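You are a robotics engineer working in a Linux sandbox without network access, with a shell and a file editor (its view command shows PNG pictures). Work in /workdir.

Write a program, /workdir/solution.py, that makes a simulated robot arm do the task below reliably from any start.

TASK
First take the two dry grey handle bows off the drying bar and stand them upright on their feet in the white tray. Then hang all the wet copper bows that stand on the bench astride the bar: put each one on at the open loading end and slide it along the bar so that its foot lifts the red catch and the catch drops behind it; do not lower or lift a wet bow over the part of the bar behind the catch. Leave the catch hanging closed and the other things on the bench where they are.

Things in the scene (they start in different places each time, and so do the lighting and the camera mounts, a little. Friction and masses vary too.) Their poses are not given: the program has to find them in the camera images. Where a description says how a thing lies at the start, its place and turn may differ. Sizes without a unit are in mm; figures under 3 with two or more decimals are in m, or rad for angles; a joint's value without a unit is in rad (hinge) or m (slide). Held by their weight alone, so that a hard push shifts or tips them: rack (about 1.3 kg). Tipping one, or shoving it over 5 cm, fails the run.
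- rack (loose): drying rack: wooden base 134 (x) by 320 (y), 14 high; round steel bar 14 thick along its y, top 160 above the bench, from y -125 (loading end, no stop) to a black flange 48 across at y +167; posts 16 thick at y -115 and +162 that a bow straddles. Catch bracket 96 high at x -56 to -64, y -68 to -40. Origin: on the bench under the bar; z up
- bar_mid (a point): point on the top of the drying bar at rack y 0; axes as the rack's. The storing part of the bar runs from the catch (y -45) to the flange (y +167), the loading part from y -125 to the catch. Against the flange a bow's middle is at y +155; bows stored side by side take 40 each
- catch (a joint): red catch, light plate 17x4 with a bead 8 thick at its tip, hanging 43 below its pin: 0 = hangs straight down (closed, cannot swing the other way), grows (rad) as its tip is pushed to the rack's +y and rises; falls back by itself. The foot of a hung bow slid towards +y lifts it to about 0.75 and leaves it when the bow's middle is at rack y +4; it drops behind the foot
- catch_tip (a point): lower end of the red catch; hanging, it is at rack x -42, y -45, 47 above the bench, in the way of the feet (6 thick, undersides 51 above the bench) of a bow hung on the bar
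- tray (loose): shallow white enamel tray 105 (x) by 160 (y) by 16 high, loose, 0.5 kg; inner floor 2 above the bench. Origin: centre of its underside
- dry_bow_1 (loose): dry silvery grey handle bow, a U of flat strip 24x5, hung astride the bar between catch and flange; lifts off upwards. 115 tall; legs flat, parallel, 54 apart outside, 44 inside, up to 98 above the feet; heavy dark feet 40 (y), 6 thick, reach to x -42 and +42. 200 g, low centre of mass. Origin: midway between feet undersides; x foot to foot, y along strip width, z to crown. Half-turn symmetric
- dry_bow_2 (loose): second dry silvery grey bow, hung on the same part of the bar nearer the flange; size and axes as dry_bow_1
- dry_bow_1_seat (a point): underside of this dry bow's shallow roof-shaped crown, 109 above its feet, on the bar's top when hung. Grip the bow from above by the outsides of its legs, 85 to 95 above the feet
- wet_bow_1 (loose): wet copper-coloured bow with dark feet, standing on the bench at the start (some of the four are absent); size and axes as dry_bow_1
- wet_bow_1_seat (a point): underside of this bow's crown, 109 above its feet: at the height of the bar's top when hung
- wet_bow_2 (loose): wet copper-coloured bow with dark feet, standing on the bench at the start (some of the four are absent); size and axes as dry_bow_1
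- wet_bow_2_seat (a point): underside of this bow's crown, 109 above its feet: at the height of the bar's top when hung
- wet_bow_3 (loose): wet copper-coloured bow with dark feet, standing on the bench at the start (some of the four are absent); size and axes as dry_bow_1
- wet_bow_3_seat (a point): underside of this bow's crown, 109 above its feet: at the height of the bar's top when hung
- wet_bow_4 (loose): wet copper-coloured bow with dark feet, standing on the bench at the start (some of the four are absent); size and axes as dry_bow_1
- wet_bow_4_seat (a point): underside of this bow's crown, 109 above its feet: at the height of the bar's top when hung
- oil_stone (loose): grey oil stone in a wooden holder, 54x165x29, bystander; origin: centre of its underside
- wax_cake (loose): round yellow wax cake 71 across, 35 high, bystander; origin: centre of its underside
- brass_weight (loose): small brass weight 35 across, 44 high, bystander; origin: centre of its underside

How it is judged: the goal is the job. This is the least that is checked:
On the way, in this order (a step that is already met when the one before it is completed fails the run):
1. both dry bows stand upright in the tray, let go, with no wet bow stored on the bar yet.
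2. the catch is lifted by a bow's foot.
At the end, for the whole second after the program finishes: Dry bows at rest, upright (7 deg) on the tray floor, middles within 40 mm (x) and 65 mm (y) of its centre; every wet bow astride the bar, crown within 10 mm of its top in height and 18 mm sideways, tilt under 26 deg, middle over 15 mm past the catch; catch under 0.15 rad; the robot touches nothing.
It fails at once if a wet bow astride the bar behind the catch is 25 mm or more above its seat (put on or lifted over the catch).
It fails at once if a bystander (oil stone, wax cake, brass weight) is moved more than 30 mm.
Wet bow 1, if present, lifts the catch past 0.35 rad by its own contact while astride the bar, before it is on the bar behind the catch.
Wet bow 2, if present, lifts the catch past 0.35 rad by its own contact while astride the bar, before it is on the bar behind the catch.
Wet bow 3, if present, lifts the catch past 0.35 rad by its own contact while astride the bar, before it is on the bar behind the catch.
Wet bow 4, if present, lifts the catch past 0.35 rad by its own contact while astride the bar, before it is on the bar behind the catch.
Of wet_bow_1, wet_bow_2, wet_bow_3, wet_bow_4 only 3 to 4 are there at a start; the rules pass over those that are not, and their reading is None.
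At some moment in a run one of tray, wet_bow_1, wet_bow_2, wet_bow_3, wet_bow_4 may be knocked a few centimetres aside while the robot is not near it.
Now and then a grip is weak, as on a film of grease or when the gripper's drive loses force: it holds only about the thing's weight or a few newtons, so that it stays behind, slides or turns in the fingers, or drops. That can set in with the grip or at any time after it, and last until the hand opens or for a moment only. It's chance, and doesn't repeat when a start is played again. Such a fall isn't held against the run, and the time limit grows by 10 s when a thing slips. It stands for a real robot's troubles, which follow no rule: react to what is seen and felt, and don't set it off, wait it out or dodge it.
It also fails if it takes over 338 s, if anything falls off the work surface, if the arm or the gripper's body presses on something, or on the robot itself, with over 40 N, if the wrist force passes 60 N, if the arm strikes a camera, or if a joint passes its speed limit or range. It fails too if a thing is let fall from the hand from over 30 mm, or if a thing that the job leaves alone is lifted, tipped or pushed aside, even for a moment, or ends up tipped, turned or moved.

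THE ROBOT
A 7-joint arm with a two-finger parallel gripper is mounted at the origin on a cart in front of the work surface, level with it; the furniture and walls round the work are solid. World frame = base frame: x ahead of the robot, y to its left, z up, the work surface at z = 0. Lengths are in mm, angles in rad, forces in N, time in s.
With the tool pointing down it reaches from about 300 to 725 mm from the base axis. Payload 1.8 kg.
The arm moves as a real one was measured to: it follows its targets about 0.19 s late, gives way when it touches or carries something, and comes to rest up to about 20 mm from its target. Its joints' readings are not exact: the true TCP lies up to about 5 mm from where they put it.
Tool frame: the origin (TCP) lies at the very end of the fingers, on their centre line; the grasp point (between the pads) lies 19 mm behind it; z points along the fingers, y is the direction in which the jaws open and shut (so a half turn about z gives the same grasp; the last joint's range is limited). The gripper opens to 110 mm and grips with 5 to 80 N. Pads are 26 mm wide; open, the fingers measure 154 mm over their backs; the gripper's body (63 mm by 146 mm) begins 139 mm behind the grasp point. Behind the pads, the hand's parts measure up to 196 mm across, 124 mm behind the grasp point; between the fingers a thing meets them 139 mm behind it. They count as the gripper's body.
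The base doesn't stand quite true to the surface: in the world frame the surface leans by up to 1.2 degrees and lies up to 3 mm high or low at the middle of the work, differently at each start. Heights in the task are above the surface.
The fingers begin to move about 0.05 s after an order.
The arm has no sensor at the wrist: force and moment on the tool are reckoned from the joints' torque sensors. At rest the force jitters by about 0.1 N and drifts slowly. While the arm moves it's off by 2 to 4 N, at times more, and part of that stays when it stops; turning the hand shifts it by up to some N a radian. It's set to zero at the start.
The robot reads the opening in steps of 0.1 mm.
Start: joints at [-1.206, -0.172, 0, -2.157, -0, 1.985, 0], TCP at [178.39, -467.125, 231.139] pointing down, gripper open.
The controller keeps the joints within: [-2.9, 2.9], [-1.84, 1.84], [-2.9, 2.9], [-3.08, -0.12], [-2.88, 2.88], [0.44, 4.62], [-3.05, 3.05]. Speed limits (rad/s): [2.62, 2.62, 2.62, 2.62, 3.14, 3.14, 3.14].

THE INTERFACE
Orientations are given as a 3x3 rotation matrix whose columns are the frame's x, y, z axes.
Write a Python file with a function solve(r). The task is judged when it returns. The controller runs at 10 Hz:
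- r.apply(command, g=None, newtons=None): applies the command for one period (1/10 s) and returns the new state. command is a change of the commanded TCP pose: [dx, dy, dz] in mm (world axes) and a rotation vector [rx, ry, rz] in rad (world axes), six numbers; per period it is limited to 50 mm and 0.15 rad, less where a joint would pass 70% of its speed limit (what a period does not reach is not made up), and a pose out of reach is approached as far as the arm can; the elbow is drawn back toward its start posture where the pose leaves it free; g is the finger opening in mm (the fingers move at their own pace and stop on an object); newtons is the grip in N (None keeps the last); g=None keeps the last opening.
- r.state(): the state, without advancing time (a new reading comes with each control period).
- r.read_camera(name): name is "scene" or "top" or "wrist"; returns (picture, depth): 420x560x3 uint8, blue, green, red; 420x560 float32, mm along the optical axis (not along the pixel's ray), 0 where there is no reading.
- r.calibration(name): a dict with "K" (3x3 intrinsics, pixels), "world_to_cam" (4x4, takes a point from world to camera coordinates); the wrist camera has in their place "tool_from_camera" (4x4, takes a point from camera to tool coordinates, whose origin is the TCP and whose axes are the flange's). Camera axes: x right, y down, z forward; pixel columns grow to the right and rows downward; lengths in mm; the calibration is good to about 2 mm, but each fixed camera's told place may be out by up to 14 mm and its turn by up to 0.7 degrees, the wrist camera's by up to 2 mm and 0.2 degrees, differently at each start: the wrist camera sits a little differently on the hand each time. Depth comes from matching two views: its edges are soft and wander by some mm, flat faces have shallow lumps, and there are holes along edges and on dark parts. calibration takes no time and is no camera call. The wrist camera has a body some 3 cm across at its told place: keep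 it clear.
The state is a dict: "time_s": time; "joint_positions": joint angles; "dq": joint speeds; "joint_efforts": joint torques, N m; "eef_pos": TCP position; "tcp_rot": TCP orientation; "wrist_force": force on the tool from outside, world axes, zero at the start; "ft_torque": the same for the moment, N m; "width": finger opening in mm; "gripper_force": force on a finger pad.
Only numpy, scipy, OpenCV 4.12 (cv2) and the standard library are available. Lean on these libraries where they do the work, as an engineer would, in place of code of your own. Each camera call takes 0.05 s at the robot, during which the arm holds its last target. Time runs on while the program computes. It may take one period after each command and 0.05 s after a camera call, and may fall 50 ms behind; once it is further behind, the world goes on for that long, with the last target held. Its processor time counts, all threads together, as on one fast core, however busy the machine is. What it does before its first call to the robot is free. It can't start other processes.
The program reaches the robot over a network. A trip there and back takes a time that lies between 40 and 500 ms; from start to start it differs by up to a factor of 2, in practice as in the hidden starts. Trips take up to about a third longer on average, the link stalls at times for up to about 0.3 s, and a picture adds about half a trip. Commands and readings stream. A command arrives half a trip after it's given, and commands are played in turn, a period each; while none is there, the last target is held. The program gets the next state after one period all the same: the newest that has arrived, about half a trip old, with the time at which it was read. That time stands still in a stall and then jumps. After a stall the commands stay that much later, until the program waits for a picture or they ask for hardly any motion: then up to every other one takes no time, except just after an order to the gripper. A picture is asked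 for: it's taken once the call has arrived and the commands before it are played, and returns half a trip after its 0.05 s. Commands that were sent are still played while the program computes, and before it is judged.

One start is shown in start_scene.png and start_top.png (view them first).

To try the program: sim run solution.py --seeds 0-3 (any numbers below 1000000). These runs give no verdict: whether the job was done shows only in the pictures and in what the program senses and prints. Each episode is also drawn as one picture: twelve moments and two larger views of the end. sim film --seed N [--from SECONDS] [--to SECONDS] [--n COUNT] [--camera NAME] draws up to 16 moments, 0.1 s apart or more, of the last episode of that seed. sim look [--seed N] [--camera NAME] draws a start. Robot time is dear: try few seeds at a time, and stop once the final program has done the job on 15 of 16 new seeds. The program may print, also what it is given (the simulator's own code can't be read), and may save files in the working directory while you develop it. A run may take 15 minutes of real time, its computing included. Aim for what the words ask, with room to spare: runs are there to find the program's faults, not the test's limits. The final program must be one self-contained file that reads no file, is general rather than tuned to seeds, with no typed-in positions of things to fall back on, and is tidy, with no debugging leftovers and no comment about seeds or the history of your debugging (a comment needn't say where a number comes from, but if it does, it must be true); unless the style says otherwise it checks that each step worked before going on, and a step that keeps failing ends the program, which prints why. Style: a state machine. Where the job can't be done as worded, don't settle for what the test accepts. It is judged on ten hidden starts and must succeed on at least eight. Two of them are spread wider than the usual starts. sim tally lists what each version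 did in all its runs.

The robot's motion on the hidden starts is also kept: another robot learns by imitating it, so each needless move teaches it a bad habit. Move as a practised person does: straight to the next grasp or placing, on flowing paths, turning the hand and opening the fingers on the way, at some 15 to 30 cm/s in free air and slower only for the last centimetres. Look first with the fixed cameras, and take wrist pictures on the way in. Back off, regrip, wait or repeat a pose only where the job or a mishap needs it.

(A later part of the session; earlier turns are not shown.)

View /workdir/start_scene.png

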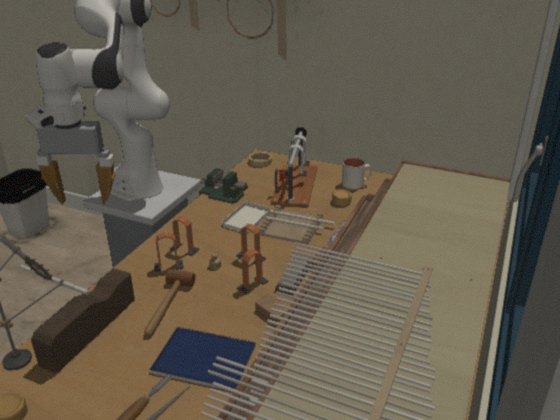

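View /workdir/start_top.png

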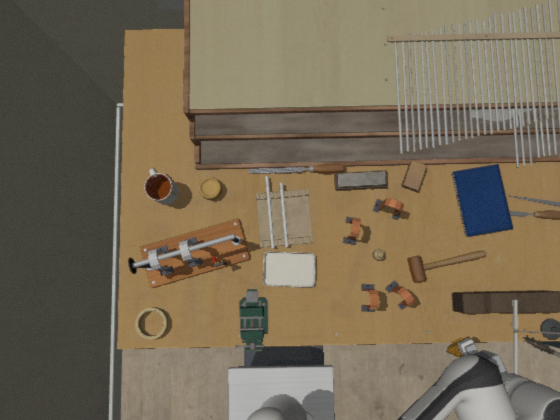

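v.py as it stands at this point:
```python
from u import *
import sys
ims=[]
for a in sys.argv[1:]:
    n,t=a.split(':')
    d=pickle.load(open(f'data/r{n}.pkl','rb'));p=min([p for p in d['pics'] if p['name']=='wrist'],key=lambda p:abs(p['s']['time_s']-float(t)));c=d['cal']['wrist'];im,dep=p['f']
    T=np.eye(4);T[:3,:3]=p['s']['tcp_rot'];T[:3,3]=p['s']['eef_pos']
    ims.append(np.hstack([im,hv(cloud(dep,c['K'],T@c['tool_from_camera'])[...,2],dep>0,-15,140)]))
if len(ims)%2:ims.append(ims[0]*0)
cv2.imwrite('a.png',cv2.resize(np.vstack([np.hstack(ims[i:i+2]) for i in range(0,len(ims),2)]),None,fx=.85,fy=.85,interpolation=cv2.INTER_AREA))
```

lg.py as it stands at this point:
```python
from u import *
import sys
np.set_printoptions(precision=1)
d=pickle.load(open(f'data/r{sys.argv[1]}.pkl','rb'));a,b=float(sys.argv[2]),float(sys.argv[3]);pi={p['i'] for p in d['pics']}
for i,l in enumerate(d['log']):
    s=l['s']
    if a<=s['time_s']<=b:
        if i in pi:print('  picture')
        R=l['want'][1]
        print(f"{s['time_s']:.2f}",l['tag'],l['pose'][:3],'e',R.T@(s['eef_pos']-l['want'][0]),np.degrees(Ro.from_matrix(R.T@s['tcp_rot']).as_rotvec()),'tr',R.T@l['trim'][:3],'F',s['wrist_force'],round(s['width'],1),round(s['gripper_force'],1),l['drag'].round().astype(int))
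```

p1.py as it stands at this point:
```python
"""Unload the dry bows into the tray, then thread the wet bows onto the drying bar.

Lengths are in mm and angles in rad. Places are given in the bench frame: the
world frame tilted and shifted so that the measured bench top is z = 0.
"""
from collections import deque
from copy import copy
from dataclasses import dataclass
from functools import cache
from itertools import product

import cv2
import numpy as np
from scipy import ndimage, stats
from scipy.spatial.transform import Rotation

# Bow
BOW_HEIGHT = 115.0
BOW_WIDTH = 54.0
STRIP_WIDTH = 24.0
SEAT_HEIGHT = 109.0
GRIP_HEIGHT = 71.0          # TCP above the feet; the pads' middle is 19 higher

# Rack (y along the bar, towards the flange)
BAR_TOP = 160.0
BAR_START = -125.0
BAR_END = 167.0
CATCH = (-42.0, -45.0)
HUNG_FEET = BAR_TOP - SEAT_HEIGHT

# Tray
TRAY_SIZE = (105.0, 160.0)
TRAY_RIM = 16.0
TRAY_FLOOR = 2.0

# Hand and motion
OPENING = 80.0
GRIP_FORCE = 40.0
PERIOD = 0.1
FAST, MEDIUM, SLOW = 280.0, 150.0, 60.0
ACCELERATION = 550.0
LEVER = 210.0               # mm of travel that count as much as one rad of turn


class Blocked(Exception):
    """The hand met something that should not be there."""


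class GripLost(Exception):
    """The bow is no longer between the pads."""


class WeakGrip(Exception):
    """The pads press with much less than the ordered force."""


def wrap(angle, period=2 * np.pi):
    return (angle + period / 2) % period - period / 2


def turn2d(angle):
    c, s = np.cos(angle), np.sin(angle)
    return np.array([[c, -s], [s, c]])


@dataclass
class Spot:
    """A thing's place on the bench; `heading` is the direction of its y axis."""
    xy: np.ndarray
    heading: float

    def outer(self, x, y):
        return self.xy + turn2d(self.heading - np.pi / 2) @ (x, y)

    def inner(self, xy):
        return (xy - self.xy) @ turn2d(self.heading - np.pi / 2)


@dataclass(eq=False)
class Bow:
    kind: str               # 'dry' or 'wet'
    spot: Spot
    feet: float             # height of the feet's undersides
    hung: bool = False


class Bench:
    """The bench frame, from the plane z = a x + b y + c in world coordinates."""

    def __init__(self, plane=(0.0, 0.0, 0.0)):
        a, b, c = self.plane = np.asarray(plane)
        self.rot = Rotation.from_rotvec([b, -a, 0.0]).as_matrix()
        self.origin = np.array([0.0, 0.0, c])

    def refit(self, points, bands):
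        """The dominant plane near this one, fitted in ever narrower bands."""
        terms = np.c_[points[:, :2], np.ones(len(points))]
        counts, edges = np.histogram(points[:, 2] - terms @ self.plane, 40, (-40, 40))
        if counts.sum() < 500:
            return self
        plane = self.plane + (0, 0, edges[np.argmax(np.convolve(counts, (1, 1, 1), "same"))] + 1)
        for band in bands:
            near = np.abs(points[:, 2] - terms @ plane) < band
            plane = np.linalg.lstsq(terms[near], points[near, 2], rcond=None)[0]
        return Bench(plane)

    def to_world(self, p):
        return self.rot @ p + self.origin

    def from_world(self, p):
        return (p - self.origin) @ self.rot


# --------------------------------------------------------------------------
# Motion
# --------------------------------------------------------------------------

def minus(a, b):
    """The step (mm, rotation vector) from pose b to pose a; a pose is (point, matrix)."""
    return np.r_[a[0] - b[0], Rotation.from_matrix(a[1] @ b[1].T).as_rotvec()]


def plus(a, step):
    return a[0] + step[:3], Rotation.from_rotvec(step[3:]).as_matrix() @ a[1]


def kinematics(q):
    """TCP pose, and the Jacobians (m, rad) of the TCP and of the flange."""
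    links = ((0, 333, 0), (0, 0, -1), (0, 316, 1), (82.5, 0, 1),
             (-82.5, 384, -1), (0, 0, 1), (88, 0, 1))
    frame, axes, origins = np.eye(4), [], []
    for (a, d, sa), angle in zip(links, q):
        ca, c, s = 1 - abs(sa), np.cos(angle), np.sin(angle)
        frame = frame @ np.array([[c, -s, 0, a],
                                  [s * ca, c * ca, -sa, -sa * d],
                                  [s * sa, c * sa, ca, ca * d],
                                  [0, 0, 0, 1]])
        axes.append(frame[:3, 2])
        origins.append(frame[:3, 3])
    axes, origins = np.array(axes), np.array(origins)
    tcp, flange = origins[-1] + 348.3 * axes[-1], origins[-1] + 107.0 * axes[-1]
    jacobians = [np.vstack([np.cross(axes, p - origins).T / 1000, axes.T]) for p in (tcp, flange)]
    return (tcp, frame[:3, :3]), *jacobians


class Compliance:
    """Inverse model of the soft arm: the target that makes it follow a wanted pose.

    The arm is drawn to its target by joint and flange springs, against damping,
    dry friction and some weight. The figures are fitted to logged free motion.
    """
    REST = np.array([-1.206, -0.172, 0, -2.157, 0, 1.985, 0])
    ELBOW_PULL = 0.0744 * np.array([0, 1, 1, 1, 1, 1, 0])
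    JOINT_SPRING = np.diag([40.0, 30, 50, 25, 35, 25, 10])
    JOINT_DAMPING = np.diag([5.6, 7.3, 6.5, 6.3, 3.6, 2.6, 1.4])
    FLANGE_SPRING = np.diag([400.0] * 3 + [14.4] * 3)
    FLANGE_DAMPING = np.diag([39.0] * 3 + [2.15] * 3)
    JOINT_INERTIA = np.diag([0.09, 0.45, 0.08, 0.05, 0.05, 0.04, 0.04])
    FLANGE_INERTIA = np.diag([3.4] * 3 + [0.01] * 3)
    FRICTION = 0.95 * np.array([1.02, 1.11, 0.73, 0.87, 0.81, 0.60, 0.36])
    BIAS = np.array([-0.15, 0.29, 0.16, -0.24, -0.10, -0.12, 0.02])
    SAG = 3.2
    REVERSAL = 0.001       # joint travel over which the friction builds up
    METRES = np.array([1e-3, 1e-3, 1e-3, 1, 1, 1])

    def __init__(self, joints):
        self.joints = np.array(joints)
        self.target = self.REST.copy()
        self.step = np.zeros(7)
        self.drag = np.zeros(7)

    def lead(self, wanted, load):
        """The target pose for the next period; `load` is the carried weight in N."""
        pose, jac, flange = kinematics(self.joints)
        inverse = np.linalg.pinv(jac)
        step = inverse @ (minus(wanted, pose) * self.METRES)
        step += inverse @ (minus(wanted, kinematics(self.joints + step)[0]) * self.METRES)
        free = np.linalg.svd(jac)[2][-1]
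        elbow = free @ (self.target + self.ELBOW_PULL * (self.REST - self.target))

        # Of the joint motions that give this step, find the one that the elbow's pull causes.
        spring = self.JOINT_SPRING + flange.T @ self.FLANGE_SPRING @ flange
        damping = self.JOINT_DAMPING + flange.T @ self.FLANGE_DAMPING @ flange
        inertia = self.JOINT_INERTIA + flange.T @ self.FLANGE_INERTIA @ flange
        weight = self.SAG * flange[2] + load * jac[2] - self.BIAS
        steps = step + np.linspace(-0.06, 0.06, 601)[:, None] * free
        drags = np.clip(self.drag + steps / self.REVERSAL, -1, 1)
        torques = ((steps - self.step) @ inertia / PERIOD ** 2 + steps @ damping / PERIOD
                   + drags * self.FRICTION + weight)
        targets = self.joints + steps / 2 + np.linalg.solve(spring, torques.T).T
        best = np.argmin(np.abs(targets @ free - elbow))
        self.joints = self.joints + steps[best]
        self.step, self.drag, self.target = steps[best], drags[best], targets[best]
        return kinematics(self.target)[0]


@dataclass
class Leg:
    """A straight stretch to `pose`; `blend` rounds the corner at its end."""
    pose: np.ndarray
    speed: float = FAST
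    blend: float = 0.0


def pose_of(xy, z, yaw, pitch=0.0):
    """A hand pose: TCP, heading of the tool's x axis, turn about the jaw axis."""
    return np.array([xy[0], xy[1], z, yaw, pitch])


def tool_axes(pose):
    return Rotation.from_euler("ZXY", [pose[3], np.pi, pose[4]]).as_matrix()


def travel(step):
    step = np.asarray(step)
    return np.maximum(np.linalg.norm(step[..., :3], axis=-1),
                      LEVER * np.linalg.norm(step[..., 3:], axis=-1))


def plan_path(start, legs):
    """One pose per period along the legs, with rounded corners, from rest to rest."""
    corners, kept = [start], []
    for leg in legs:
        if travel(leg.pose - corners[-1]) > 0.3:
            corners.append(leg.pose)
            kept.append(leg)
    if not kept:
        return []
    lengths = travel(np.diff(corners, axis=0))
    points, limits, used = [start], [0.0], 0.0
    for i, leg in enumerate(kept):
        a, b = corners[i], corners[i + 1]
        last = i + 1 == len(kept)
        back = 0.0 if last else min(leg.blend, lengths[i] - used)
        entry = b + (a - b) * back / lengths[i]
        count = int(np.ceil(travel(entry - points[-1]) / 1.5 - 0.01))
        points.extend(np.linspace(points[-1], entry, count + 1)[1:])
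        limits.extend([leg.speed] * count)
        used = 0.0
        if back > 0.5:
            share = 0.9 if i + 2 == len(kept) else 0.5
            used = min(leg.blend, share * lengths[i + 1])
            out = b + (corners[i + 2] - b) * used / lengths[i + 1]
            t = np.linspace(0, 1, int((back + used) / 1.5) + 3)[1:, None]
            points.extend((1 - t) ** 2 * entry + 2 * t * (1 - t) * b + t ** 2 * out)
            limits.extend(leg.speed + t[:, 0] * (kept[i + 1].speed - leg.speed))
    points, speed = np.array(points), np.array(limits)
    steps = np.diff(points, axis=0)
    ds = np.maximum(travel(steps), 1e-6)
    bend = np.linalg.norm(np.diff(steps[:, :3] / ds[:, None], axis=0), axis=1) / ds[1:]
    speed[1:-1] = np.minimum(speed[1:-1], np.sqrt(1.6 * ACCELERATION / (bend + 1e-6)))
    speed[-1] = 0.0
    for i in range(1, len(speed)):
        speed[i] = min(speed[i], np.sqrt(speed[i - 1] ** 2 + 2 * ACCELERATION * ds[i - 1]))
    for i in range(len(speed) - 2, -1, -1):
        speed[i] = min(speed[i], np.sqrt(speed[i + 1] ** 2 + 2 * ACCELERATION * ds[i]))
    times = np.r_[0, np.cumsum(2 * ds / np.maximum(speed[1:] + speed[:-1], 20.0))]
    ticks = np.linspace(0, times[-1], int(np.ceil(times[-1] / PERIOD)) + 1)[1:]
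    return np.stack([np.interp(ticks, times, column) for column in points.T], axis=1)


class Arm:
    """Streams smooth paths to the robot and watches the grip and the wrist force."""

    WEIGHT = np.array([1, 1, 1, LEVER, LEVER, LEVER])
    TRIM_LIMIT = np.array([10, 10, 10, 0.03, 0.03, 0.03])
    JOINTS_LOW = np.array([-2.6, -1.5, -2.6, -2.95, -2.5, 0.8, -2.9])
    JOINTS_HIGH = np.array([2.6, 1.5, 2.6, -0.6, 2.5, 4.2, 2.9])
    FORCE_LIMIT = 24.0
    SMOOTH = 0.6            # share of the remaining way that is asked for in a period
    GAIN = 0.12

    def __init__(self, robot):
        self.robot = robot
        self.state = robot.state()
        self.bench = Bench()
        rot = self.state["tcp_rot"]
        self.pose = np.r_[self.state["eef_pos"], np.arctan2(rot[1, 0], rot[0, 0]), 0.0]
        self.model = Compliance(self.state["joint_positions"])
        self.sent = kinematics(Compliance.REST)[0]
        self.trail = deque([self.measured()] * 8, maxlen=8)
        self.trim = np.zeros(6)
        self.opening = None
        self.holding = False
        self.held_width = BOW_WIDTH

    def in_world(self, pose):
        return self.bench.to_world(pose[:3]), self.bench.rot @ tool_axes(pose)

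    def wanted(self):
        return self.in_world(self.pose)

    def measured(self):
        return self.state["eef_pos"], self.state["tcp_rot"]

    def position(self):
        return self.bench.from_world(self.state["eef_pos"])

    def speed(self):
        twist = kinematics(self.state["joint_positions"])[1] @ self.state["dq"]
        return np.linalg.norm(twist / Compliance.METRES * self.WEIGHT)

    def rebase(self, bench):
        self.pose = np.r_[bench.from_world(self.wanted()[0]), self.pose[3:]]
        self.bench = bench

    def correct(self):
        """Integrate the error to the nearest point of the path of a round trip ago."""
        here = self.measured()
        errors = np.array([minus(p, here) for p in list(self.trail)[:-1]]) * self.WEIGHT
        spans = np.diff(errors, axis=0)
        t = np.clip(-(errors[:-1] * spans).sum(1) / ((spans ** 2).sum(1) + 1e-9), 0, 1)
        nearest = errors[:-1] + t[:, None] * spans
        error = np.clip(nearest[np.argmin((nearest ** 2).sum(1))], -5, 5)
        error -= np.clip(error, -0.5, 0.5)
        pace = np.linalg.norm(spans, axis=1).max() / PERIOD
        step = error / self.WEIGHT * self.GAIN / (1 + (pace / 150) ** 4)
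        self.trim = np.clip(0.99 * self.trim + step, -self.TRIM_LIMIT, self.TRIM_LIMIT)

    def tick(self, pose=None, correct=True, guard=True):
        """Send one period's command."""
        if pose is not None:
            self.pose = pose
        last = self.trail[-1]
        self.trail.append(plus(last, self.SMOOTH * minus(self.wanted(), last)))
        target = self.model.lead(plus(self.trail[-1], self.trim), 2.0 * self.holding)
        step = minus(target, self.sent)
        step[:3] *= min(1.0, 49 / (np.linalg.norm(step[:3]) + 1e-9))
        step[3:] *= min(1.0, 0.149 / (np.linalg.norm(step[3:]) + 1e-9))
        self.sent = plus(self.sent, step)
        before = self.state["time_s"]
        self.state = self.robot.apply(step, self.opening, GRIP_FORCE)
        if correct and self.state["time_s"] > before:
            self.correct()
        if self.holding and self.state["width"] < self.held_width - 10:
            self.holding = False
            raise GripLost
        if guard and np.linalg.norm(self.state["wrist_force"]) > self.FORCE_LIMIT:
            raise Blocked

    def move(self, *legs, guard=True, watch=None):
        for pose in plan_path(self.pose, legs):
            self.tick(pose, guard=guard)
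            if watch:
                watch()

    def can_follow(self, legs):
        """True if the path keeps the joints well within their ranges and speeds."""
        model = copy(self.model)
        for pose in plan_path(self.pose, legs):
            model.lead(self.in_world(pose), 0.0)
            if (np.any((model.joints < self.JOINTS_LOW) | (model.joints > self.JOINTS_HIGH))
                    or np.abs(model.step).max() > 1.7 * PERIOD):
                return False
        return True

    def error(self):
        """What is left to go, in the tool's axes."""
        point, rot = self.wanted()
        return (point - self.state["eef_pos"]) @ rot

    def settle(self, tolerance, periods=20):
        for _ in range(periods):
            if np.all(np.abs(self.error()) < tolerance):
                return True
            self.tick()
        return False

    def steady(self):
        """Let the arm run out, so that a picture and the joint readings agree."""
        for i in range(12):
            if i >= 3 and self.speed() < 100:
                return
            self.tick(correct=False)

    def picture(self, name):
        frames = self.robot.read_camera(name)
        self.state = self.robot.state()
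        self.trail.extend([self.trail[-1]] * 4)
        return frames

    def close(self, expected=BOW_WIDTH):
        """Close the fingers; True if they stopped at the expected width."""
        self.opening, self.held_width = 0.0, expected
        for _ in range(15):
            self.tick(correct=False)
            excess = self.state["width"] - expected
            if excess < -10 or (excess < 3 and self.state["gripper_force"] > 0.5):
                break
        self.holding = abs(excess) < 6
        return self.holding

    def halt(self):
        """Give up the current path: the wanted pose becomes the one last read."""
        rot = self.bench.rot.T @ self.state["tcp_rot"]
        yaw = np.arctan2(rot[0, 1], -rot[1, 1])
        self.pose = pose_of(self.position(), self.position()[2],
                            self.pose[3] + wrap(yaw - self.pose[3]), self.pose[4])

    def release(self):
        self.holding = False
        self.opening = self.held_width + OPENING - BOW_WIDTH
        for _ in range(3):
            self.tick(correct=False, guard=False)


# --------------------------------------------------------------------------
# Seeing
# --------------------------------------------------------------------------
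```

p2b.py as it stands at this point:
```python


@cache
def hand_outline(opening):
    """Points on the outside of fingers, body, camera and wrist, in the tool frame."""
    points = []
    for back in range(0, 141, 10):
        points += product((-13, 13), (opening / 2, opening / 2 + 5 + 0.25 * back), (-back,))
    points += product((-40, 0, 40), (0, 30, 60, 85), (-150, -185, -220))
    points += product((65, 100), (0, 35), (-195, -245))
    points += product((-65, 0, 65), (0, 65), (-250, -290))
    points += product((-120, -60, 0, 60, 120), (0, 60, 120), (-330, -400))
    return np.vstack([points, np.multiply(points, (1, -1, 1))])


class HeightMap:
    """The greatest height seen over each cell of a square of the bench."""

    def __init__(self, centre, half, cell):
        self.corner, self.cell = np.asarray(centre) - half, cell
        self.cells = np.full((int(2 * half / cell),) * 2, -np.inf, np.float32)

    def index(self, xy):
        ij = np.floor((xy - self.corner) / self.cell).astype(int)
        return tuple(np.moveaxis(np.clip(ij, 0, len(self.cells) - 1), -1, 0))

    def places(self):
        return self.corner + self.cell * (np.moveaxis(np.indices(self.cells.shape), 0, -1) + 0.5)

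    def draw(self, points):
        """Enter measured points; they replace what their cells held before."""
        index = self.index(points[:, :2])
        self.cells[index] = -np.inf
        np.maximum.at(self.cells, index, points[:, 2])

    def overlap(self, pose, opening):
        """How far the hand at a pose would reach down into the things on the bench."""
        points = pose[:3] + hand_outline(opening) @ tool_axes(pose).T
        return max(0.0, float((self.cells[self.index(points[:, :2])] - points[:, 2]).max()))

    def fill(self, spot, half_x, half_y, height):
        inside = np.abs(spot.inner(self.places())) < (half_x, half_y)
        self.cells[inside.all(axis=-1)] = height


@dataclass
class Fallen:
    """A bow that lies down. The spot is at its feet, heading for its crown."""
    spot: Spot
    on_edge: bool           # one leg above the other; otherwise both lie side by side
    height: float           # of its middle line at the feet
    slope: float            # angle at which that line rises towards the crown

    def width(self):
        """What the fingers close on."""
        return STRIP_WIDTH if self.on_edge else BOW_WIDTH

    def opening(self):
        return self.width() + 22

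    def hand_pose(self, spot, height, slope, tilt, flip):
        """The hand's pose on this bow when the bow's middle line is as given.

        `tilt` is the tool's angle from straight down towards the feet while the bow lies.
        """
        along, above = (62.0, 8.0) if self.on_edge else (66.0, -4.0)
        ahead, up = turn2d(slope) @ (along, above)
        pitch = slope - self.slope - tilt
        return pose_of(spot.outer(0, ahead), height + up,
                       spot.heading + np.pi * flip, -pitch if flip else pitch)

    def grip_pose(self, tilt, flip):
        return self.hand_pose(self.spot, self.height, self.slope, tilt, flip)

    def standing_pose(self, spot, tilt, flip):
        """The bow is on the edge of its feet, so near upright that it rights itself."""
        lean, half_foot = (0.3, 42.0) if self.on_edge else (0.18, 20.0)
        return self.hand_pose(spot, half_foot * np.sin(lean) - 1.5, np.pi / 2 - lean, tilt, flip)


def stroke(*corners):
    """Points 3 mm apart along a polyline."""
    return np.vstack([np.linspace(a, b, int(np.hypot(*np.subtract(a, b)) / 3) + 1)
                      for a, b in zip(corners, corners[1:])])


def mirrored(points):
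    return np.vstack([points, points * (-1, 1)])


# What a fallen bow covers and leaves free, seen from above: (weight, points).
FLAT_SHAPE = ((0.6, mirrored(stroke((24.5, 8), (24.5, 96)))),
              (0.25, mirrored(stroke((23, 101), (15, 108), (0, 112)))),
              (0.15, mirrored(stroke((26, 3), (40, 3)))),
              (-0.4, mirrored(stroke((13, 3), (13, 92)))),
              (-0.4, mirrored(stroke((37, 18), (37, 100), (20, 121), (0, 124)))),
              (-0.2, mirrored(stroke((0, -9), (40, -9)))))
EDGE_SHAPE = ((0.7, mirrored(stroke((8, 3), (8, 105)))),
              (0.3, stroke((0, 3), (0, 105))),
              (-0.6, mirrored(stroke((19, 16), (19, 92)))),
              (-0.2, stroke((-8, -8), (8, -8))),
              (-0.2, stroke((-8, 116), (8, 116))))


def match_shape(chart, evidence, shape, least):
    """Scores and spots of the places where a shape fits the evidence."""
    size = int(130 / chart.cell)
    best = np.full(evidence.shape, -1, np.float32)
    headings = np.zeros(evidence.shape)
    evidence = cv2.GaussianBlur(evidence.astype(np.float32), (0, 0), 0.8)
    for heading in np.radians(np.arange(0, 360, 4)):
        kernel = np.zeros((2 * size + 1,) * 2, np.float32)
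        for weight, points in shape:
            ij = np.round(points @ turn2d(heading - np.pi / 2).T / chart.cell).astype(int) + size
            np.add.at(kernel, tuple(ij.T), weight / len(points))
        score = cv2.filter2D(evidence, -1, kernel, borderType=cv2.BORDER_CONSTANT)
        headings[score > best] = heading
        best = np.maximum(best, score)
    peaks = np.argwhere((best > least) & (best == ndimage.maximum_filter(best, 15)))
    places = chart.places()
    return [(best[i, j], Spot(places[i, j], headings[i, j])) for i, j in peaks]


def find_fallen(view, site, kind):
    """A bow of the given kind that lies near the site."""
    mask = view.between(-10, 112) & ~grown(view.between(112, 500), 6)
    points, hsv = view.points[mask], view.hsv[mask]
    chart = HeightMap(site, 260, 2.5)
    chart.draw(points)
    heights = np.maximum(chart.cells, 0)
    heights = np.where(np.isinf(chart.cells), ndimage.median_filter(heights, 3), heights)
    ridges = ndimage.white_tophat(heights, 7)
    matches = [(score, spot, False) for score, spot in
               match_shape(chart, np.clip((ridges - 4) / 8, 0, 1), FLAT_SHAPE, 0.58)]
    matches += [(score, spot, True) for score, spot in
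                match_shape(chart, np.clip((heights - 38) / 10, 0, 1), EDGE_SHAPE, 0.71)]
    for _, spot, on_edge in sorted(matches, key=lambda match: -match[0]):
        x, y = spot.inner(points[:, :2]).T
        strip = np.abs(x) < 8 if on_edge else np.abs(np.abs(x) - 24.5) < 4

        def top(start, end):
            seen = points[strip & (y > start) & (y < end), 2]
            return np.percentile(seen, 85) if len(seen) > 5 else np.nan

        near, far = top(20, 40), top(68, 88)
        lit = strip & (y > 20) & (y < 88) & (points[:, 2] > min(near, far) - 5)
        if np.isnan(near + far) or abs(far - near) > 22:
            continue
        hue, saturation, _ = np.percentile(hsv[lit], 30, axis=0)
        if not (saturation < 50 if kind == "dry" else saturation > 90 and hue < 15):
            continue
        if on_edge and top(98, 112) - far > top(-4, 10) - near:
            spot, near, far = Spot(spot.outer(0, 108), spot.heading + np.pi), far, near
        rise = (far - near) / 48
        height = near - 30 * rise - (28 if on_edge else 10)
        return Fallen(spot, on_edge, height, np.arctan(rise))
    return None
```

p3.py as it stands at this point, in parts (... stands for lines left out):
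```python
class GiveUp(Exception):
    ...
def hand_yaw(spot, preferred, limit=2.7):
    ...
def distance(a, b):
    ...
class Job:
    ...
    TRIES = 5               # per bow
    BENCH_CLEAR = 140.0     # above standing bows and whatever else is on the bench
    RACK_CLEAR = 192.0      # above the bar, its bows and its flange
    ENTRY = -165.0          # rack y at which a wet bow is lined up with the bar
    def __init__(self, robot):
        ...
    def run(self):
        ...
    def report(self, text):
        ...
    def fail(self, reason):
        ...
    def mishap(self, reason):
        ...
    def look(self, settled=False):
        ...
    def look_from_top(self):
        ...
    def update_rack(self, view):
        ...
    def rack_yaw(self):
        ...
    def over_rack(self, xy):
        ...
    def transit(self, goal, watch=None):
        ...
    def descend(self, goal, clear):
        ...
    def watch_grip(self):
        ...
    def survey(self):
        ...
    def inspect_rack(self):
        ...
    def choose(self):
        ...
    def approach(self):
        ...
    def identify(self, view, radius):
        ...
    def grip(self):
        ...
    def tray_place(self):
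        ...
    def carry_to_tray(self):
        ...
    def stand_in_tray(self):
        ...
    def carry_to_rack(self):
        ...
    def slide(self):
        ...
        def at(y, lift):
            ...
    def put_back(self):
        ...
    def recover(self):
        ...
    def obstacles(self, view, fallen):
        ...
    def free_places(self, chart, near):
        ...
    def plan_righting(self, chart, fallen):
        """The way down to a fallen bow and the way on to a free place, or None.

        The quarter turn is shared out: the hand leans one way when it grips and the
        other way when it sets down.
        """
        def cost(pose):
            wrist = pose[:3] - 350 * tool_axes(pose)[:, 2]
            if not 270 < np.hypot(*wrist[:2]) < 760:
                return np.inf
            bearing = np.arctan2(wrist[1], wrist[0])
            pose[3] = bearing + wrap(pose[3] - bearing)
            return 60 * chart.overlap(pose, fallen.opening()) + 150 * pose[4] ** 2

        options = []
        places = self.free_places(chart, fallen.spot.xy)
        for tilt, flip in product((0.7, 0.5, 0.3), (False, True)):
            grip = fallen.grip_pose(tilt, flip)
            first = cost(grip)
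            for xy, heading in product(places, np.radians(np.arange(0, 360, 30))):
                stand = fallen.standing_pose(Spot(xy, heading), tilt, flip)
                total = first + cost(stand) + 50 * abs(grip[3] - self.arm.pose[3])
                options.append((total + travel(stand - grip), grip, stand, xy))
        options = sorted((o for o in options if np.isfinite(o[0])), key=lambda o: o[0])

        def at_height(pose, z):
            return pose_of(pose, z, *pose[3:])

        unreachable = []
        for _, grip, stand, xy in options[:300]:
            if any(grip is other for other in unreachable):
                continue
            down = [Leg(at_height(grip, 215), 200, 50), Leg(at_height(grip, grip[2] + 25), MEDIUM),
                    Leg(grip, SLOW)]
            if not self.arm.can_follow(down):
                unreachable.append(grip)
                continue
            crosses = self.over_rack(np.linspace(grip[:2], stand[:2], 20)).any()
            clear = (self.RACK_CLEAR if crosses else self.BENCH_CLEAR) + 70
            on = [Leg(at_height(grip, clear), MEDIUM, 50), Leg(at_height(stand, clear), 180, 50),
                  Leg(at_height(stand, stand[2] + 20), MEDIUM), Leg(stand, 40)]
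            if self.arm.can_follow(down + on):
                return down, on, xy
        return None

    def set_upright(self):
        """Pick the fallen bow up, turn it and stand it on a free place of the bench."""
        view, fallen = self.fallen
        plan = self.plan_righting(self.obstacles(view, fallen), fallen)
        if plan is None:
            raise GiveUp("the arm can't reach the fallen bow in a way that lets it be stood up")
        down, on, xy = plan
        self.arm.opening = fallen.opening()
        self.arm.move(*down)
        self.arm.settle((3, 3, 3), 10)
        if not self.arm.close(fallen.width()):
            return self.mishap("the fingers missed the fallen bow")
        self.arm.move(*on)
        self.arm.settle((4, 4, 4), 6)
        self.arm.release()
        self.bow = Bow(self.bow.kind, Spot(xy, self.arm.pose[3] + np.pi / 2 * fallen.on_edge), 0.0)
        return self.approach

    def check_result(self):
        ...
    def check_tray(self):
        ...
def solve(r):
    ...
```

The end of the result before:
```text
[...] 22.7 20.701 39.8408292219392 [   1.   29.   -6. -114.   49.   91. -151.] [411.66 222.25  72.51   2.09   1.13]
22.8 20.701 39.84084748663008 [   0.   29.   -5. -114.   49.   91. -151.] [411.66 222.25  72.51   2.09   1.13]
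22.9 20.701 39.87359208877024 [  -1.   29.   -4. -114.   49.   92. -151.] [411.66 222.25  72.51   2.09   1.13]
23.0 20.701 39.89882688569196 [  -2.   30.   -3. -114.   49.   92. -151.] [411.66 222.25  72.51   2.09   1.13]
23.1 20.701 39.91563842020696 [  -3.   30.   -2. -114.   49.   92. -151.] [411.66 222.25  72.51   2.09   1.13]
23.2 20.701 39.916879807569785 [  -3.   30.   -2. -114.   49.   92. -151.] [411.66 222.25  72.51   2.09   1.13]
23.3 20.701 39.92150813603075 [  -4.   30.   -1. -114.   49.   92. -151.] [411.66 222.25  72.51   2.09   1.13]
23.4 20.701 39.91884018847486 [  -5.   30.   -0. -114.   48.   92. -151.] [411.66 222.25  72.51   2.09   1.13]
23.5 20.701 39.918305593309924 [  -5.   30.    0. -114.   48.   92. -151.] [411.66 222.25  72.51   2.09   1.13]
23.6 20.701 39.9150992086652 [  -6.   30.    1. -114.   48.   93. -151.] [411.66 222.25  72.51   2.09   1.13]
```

```bash
cd /workdir; python3 - <<'E'
def rep(s,a,b):
    assert s.count(a)==1,a
    return s.replace(a,b)
s=open('p1.py').read()
s=rep(s,"-2.6, -2.95, -2.5","-2.6, -2.85, -2.5")
s=rep(s,'''        """True if the path keeps the joints well within their ranges and speeds."""''','''        """True if the path keeps the joints well within their limits and the wrist off the base."""''')
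s=rep(s,"                    or np.abs(model.step).max() > 1.7 * PERIOD):","                    or np.abs(model.step).max() > 1.6 * PERIOD\n                    or np.hypot(*wrist_point(pose)[:2]) < self.WRIST_RADIUS):")
s=rep(s,"    FORCE_LIMIT =","    WRIST_RADIUS = 290.0\n    FORCE_LIMIT =")
s=rep(s,"def travel(","def wrist_point(pose):\n    return pose[:3] - 350 * tool_axes(pose)[:, 2]\n\n\ndef travel(")
s=rep(s,'''            if excess < -10 or (excess < 3 and self.state["gripper_force"] > 0.5):
                break
        self.holding = abs(excess) < 6
''','''            if excess < -12 or (excess < 3 and self.state["gripper_force"] > 0.5):
                break
        self.holding = -12 < excess < 6
''')
s=rep(s,"< self.held_width - 10:","< self.held_width - 12:")
open('p1.py','w').write(s)
s=open('p2b.py').read()
s=rep(s,"(0.3, 42.0)","(0.4, 42.0)")
open('p2b.py','w').write(s)
s=open('p3.py').read()
s=rep(s,'''        def cost(pose):
            wrist = pose[:3] - 350 * tool_axes(pose)[:, 2]
            if not 270 < np.hypot(*wrist[:2]) < 760:
                return np.inf
            bearing = np.arctan2(wrist[1], wrist[0])
            pose[3] = bearing + wrap(pose[3] - bearing)
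            return 60 * chart.overlap(pose, fallen.opening()) + 150 * pose[4] ** 2
''','''        def rated(pose, least_radius, most_overlap):
            """The pose, with its yaw within the last joint's range, and its cost."""
            x, y, _ = wrist_point(pose)
            bearing = np.arctan2(y, x)
            pose = pose_of(pose, pose[2], bearing + wrap(pose[3] - bearing), pose[4])
            if least_radius < np.hypot(x, y) < 740:
                overlap = chart.overlap(pose, fallen.opening())
                if overlap <= most_overlap:
                    return pose, 60 * overlap + 150 * pose[4] ** 2
            return pose, np.inf

        def at_height(pose, z):
            return pose_of(pose, z, *pose[3:])
''')
a=s.index("        options = []\n");b=s.index("    def set_upright")
s=s[:a]+'''        options = []
        places = self.free_places(chart, fallen.spot.xy)
        for tilt, flip in product((0.7, 0.45, 0.25, 0.05), (False, True)):
            grip, first = rated(fallen.grip_pose(tilt, flip), Arm.WRIST_RADIUS, 80)
            down = [Leg(at_height(grip, 215), 200, 50),
                    Leg(at_height(grip, grip[2] + 15), MEDIUM), Leg(grip, SLOW)]
            if first == np.inf or not self.arm.can_follow(down):
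                continue
            first += 50 * abs(grip[3] - self.arm.pose[3])
            for xy, heading in product(places, np.radians(np.arange(0, 360, 30))):
                stand, second = rated(fallen.standing_pose(Spot(xy, heading), tilt, flip), 370, 0)
                if second < np.inf:
                    options.append((first + second + travel(stand - grip), down, stand, xy))

        for _, down, stand, xy in sorted(options, key=lambda option: option[0])[:40]:
            grip = down[-1].pose
            crosses = self.over_rack(np.linspace(grip[:2], stand[:2], 20)).any()
            clear = (self.RACK_CLEAR if crosses else self.BENCH_CLEAR) + 70
            on = [Leg(at_height(grip, clear), MEDIUM, 50), Leg(at_height(stand, clear), 180, 50),
                  Leg(at_height(stand, stand[2] + 15), MEDIUM), Leg(stand, 40)]
            yaw = hand_yaw(Spot(xy, stand[3] + np.pi / 2 * fallen.on_edge), stand[3])
            away = [Leg(at_height(stand, 160), MEDIUM, 25), Leg(pose_of(xy, 175, yaw), 200)]
            if self.arm.can_follow(down + on + away):
                return down, on, away
        return None

'''+s[b:]
s=rep(s,"        down, on, xy = plan\n","        down, on, away = plan\n")
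s=rep(s,'''        self.bow = Bow(self.bow.kind, Spot(xy, self.arm.pose[3] + np.pi / 2 * fallen.on_edge), 0.0)
        return self.approach
''','''        self.arm.move(*away)
        self.site = self.arm.pose[:2]
        if self.identify(self.look(), 90):
            return self.grip
        self.fail("the bow hasn't stayed upright")
        return self.recover
''')
s=rep(s,'''"""The way down to a fallen bow and the way on to a free place, or None.''','''"""The ways down to a fallen bow, on to a free place and away from it, or None.''')
open('p3.py','w').write(s)
E
sh mk h1.py; sim run t.py --seeds 5-8 | grep -v grasp
```

```text
seed 5: ran (185.57 s, 5.34 s of it while the program computed)
  peaks (forces smoothed over 0.04 s; joint_speed as a share of its limit): {'wrist_N': 7.01, 'joint_speed': 0.51}
  printed:
       7.0 s  the grip is weak
       DROP dry [455.  60. 257.]
      11.4 s  the bow slipped from the fingers
      13.3 s  the dry bow has fallen over
      31.5 s  a dry bow stands in the tray
       DROP dry [444. -13. 230.]
      39.4 s  the bow slipped from the fingers
      41.5 s  the dry bow has fallen over
      60.5 s  a dry bow stands in the tray
       DROP wet [555.  45. 211.]
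      68.8 s  the bow slipped from the fingers
      70.9 s  the wet bow has fallen over
      92.6 s  a wet bow hangs behind the catch
       DROP wet [491. -56. 211.]
     100.8 s  the bow slipped from the fingers
     103.0 s  the wet bow has fallen over
     125.4 s  a wet bow hangs behind the catch
       DROP wet [566. -91. 211.]
     134.5 s  the bow slipped from the fingers
     139.3 s  the wet bow has fallen over
     162.2 s  a wet bow hangs behind the catch
       DROP wet [ 457. -215.  211.]
     170.4 s  the bow slipped from the fingers
     181.7 s  a wet bow hangs behind the catch
     184.0 s  done
    REC 87546
seed 6: ran (12.5 s, 0.62 s of it while the program computed)
  peaks (forces smoothed over 0.04 s; joint_speed as a share of its limit): {'wrist_N': 3.99, 'joint_speed': 0.26}
  printed:
       DROP dry [467.  35. 243.]
       8.8 s  the bow slipped from the fingers
      10.5 s  the dry bow has fallen over
      10.5 s  giving up: the arm can't reach the fallen bow in a way that lets it be stood up
    REC 12197
seed 7: ran (94.7 s, 3.59 s of it while the program computed)
  peaks (forces smoothed over 0.04 s; joint_speed as a share of its limit): {'wrist_N': 9.31, 'joint_speed': 0.37}
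  printed:
       DROP dry [443.  26. 241.]
       9.7 s  the bow slipped from the fingers
      18.9 s  a dry bow stands in the tray
       DROP dry [444. 139. 262.]
      26.6 s  the bow slipped from the fingers
      36.5 s  a dry bow stands in the tray
       DROP wet [544. -54. 211.]
      43.2 s  the bow slipped from the fingers
      48.3 s  the grip is weak
      57.2 s  a wet bow hangs behind the catch
       DROP wet [514. -39. 211.]
      66.1 s  the bow slipped from the fingers
      68.5 s  the wet bow has fallen over
      72.7 s  the fingers missed the fallen bow
      75.4 s  the wet bow has fallen over
      79.5 s  the bow slipped from the fingers
      82.1 s  the wet bow has fallen over
      86.0 s  the bow slipped from the fingers
      88.7 s  the wet bow has fallen over
      93.0 s  the fingers missed the fallen bow
      93.0 s  giving up: the fingers missed the fallen bow, and that was failure 5 of this step
    REC 67125
seed 8: ran (61.23 s, 2.58 s of it while the program computed)
  peaks (forces smoothed over 0.04 s; joint_speed as a share of its limit): {'wrist_N': 4.32, 'joint_speed': 0.54}
  printed:
       DROP dry [461.  35. 236.]
       8.8 s  the bow slipped from the fingers
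      10.4 s  the dry bow has fallen over
      33.2 s  a dry bow stands in the tray
       DROP dry [456.  87. 251.]
      40.0 s  the bow slipped from the fingers
      49.3 s  a dry bow stands in the tray
       DROP wet [586.  28. 211.]
      57.0 s  the bow slipped from the fingers
      58.9 s  the wet bow has fallen over
      58.9 s  giving up: the arm can't reach the fallen bow in a way that lets it be stood up
    REC 88702
seed 5 drawn, picture: /workdir/pics/film_33_5.png
seed 6 drawn, picture: /workdir/pics/film_33_6.png
seed 7 drawn, picture: /workdir/pics/film_33_7.png
seed 8 drawn, picture: /workdir/pics/film_33_8.png
4 run
```

```bash
cd /workdir; python3 v.py 67125:68.5 67125:75.4 67125:82.1 88702:58.9; python3 lg.py 67125 71.9 72.9|cut -c1-150;python3 lg.py 67125 78.6 79.7|cut -c1-150; python3 lg.py 87546 6.5 9.5 | cut -c1-150
```

View /workdir/a.png

```text
71.93 set_upright [526.   58.9  25.6] e [-3.6 -0.  -8.6] [0.1 0.1 0. ] tr [-0.2 -0.2  0.3] F [-2.4 -0.9  0.3] 75.9 0.0 [ 1  1 -1 -1  1  1  0]
72.03 set_upright [526.   58.9  25.6] e [-1.3  0.1 -4. ] [0.1 0.1 0. ] tr [-0.2 -0.2  0.3] F [-3.1 -0.4  0.9] 75.9 0.0 [ 1  1 -1 -1  1  1 -1]
72.08 set_upright [526.   58.9  25.6] e [-0.6  0.1 -2.6] [0.1 0.1 0. ] tr [-0.2 -0.2  0.3] F [-2.9 -0.6  0.6] 75.9 0.0 [ 1  1 -1 -1  1  1 -1]
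72.17 set_upright [526.   58.9  25.6] e [ 0.3  0.  -0.9] [0.  0.1 0. ] tr [-0.2 -0.2  0.3] F [-2.9 -1.2  0.9] 75.9 0.0 [ 1  1 -1 -1  1  1 -1]
72.31 set_upright [526.   58.9  25.6] e [ 0.2  0.5 -0.7] [-0.   0.1  0. ] tr [-0.2 -0.2  0.3] F [-3.3 -1.2  1.4] 75.9 0.0 [ 1  0 -1 -1  1  1 -1]
72.39 set_upright [526.   58.9  25.6] e [ 0.2  0.7 -0.7] [-0.1  0.   0. ] tr [-0.2 -0.2  0.3] F [-3.4 -1.1  1.3] 75.9 0.0 [ 1  0 -1 -1  1  1 -1]
72.52 set_upright [526.   58.9  25.6] e [ 0.2  0.8 -0.7] [-0.1  0.   0.1] tr [-0.2 -0.2  0.3] F [-3.5 -1.3  1.5] 75.9 0.0 [ 1  0 -1 -1  1  1 -1]
72.56 set_upright [526.   58.9  25.6] e [ 0.2  0.8 -0.7] [-0.1  0.   0.1] tr [-0.2 -0.2  0.3] F [-3.4 -1.2  1.5] 71.2 0.0 [ 1  0 -1 -1  1  1 -1]
72.73 set_upright [526.   58.9  25.6] e [ 1.7  5.5 -1.7] [-0.7  0.4  0.1] tr [-0.2 -0.2  0.3] F [ 3.9 -1.2  1. ] 10.5 3.7 [ 1  0 -1 -1  1  1 -1]
72.82 recover [526.   58.9  25.6] e [ 1.6 11.  -2.9] [-1.4  0.8  0.2] tr [-0.2 -0.2  0.3] F [ 0.5 -0.1 -0. ] 2.3 35.6 [ 1  0 -1 -1  1  1 -1]
78.63 set_upright [516.4  56.6  25.2] e [ -3.   -0.6 -10.6] [ 0.3 -0.1  0.1] tr [-1.  -0.5  0.5] F [-2.3 -1.3  0. ] 75.9 0.0 [ 1  1 -1 -1 -1  1  1]
78.78 set_upright [516.4  56.6  25.2] e [-1.2 -0.4 -3.2] [ 0.3 -0.1  0.1] tr [-1.  -0.5  0.5] F [-2.9 -1.7  0.2] 75.9 0.0 [ 1  1 -1 -1 -1  1  1]
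78.88 set_upright [516.4  56.6  25.2] e [-0.5 -0.4 -0.7] [ 0.3 -0.1  0.1] tr [-1.  -0.5  0.5] F [-2.8 -1.6 -0.2] 75.9 0.0 [ 1  1 -1 -1  0  1  1]
78.97 set_upright [516.4  56.6  25.2] e [-0.4 -0.3 -0.1] [ 0.2 -0.1  0.1] tr [-0.9 -0.4  0.5] F [-2.7 -1.7  0.2] 75.9 0.0 [ 1  1 -1 -1  0  1  1]
79.08 set_upright [516.4  56.6  25.2] e [-0.4 -0.2 -0.1] [ 0.2 -0.1  0.1] tr [-0.9 -0.4  0.5] F [-2.8 -1.7  0. ] 75.9 0.0 [ 1  1 -1 -1  0  1  1]
79.14 set_upright [516.4  56.6  25.2] e [-0.4 -0.2 -0.1] [ 0.2 -0.1  0.1] tr [-0.9 -0.4  0.5] F [-2.9 -1.7  0. ] 75.9 0.0 [ 1  1 -1 -1  0  1  0]
79.24 set_upright [516.4  56.6  25.2] e [-0.4 -0.1 -0. ] [ 0.2 -0.1  0.1] tr [-0.9 -0.4  0.5] F [-2.9 -1.7 -0. ] 75.9 0.0 [ 1  1 -1 -1  1  1  0]
79.35 set_upright [516.4  56.6  25.2] e [-0.3 -0.3  0.1] [ 0.2 -0.1  0.1] tr [-0.9 -0.4  0.5] F [-1.  -2.1 -0.1] 53.2 11.9 [ 1  1 -1 -1  1  1  0]
79.47 set_upright [516.4  56.6  28. ] e [ 2.5 12.9 -1.3] [-1.8  0.4  0.1] tr [-0.9 -0.4  0.5] F [ 4.5 -0.1  2.6] 12.3 2.8 [ 1 -1 -1 -1  1 -1 -1]
79.54 recover [516.4  56.6  28. ] e [ 2.6 17.3 -3.4] [-2.3  0.5  0.2] tr [-1.3 -1.1  1. ] F [-0.4  0.4  6.1] 3.0 27.1 [ 1 -1 -1  0  1 -1 -1]
79.68 recover [516.4  56.6  28. ] e [ 1.7 15.6 -3.7] [-2.   0.4  0.2] tr [-1.3 -1.1  1. ] F [-0.8 -1.   2.2] 3.3 16.5 [ 1 -1 -1  0  1 -1 -1]
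6.50 grip [491.6 257.4 122. ] e [ 0.1 -0.1 -0.3] [ 0.1  0.1 -0. ] tr [-0. -0.  0.] F [ 2.  -2.9  0.5] 80.0 0.0 [ 1  1 -1 -1  1  1  0]
6.58 grip [491.6 257.4 122. ] e [ 0.1  0.1 -0.3] [ 0.1  0.  -0. ] tr [-0. -0.  0.] F [ 1.8 -3.1  0.9] 80.0 0.0 [ 1  1 -1 -1  1  1 -1]
6.67 grip [491.6 257.4 122. ] e [ 0.1  0.1 -0.3] [ 0.1  0.  -0. ] tr [-0. -0.  0.] F [ 2.  -3.2  0.7] 73.2 0.0 [ 1  1 -1 -1  1  1 -1]
6.72 grip [491.6 257.4 122. ] e [ 0.   0.1 -0.2] [ 0.1  0.  -0. ] tr [-0. -0.  0.] F [-2.  -4.8  6.4] 54.1 2.7 [ 1  1 -1 -1  1  1 -1]
6.83 carry_to_tray [491.6 257.4 124.7] e [0.  0.1 2.5] [ 0.1 -0.  -0. ] tr [-0. -0.  0.] F [ 0.4 -4.1  4.7] 51.9 40.0 [ 1 -1 -1  1  1 -1 -1]
7.00 carry_to_tray [491.6 257.4 132.6] e [ 0.1  0.1 10.4] [ 0.1 -0.  -0. ] tr [-0. -0.  0.] F [ 1.4 -3.4  1.6] 53.5 10.1 [ 1 -1 -1  1  1 -1 -1]
7.06 put_back [491.6 257.4 130.7] e [0.  0.1 8.5] [ 0.1 -0.  -0. ] tr [-0. -0.  0.] F [ 1.4 -3.5  1.5] 53.5 9.1 [ 1 -1 -1  1  1 -1 -1]
7.18 put_back [491.6 257.4 126. ] e [0.  0.1 3.8] [ 0.1 -0.   0. ] tr [-0. -0.  0.] F [ 1.5 -3.5  1.5] 53.5 9.0 [ 1  1 -1 -1  1  1 -1]
7.31 put_back [491.6 257.4 124. ] e [0.  0.2 1.1] [ 0. -0.  0.] tr [-0. -0.  0.] F [ 1.5 -3.5 -1.5] 53.5 9.0 [ 1  1 -1 -1  1  1 -1]
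7.37 put_back [491.6 257.4 124. ] e [ 0.   0.2 -1. ] [-0. -0.  0.] tr [-0. -0.  0.] F [ 1.7 -3.4 -2.7] 51.9 41.4 [ 1  1 -1 -1  1  1 -1]
7.50 put_back [491.6 257.4 124. ] e [ 0.1  0.8 -7.3] [-0.1 -0.   0. ] tr [-0. -0.  0.] F [ 1.6 -3.3 -1.3] 51.8 40.0 [ 1  1 -1 -1  1  1 -1]
7.59 put_back [491.6 257.4 124. ] e [ 0.1  0.7 -7.1] [-0.1 -0.   0. ] tr [-0. -0.  0.] F [ 1.6 -3.3 -1.8] 51.8 40.0 [ 1  1 -1 -1  1  1 -1]
  picture
8.10 grip [490.5 256.8 126.2] e [0.1 0.9 2. ] [ 0.1 -0.1 -0.1] tr [-0. -0.  0.] F [ 1.3 -3.4  0.1] 80.0 0.0 [ 1 -1 -1 -1  1 -1  0]
8.30 grip [490.4 256.7 132.5] e [0.2 1.1 8.3] [ 0.1 -0.1 -0.1] tr [-0. -0.  0.] F [ 1.2 -3.4  0.1] 80.0 0.0 [ 1 -1 -1  1  1 -1 -1]
8.40 grip [490.4 256.7 131.5] e [0.2 1.1 7.3] [ 0.  -0.1 -0.1] tr [-0. -0.  0.] F [ 1.3 -3.4  0. ] 80.0 0.0 [ 1 -1 -1  1  1 -1 -1]
8.47 grip [490.4 256.7 124.7] e [0.2 1.1 0.5] [ 0.1 -0.1 -0.1] tr [-0. -0.  0.] F [ 1.3 -3.4  0.1] 80.0 0.0 [ 1  1 -1 -1  1  1  0]
8.60 grip [490.4 256.7 122. ] e [ 0.2  1.  -2.6] [ 0.  -0.  -0.1] tr [-0. -0.  0.] F [ 1.5 -3.2 -0.4] 80.0 0.0 [ 1  1 -1 -1  0  1  0]
8.71 grip [490.4 256.7 122. ] e [-0.1  0.4 -5.9] [ 0. -0. -0.] tr [-0. -0.  0.] F [ 1.6 -3.6 -0.7] 80.0 0.0 [ 1  1 -1 -1  1  1  0]
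8.80 grip [490.4 256.7 122. ] e [-0.1  0.6 -8.7] [-0.1 -0.  -0. ] tr [-0. -0.  0.] F [ 1.  -3.7  0.5] 80.0 0.0 [ 1  1 -1 -1  1  1  0]
8.91 grip [490.4 256.7 122. ] e [-0.1  0.1 -6.9] [-0. -0. -0.] tr [-0. -0.  0.] F [ 1.  -4.2  0. ] 80.0 0.0 [ 1  1 -1 -1  1  1 -1]
9.00 grip [490.4 256.7 122. ] e [-0.1 -0.2 -3.2] [ 0. -0. -0.] tr [-0. -0.  0.] F [ 1.1 -4.  -0. ] 68.5 0.0 [ 1  1 -1 -1  1  1 -1]
9.10 grip [490.4 256.7 122. ] e [-0.  -0.  -1.7] [-0. -0. -0.] tr [-0. -0.  0.] F [ 0.5 -4.   2.1] 51.8 40.0 [ 1  1 -1 -1  1  1 -1]
9.20 carry_to_tray [490.4 256.7 124.7] e [-0.  0.  1.] [-0. -0. -0.] tr [-0. -0.  0.] F [ 0.6 -3.9  2.6] 51.8 40.0 [ 1 -1 -1  1  1 -1 -1]
9.28 carry_to_tray [490.4 256.7 132.6] e [-0.1 -0.   9. ] [-0.  -0.1 -0. ] tr [-0. -0.  0.] F [ 0.6 -3.9  3.1] 51.8 40.0 [ 1 -1 -1  1  1 -1 -1]
9.28 carry_to_tray [490.4 256.7 145.9] e [-0.1 -0.  22.3] [-0.  -0.1 -0. ] tr [-0. -0.  0.] F [ 0.6 -3.9  3.1] 51.8 40.0 [ 1 -1 -1  1  1 -1 -1]
9.50 carry_to_tray [490.4 256.7 164.5] e [-0.  -0.  40.9] [-0. -0.  0.] tr [-0. -0.  0.] F [ 0.6 -4.   3.2] 51.8 40.0 [ 1 -1 -1  1  1 -1 -1]
```

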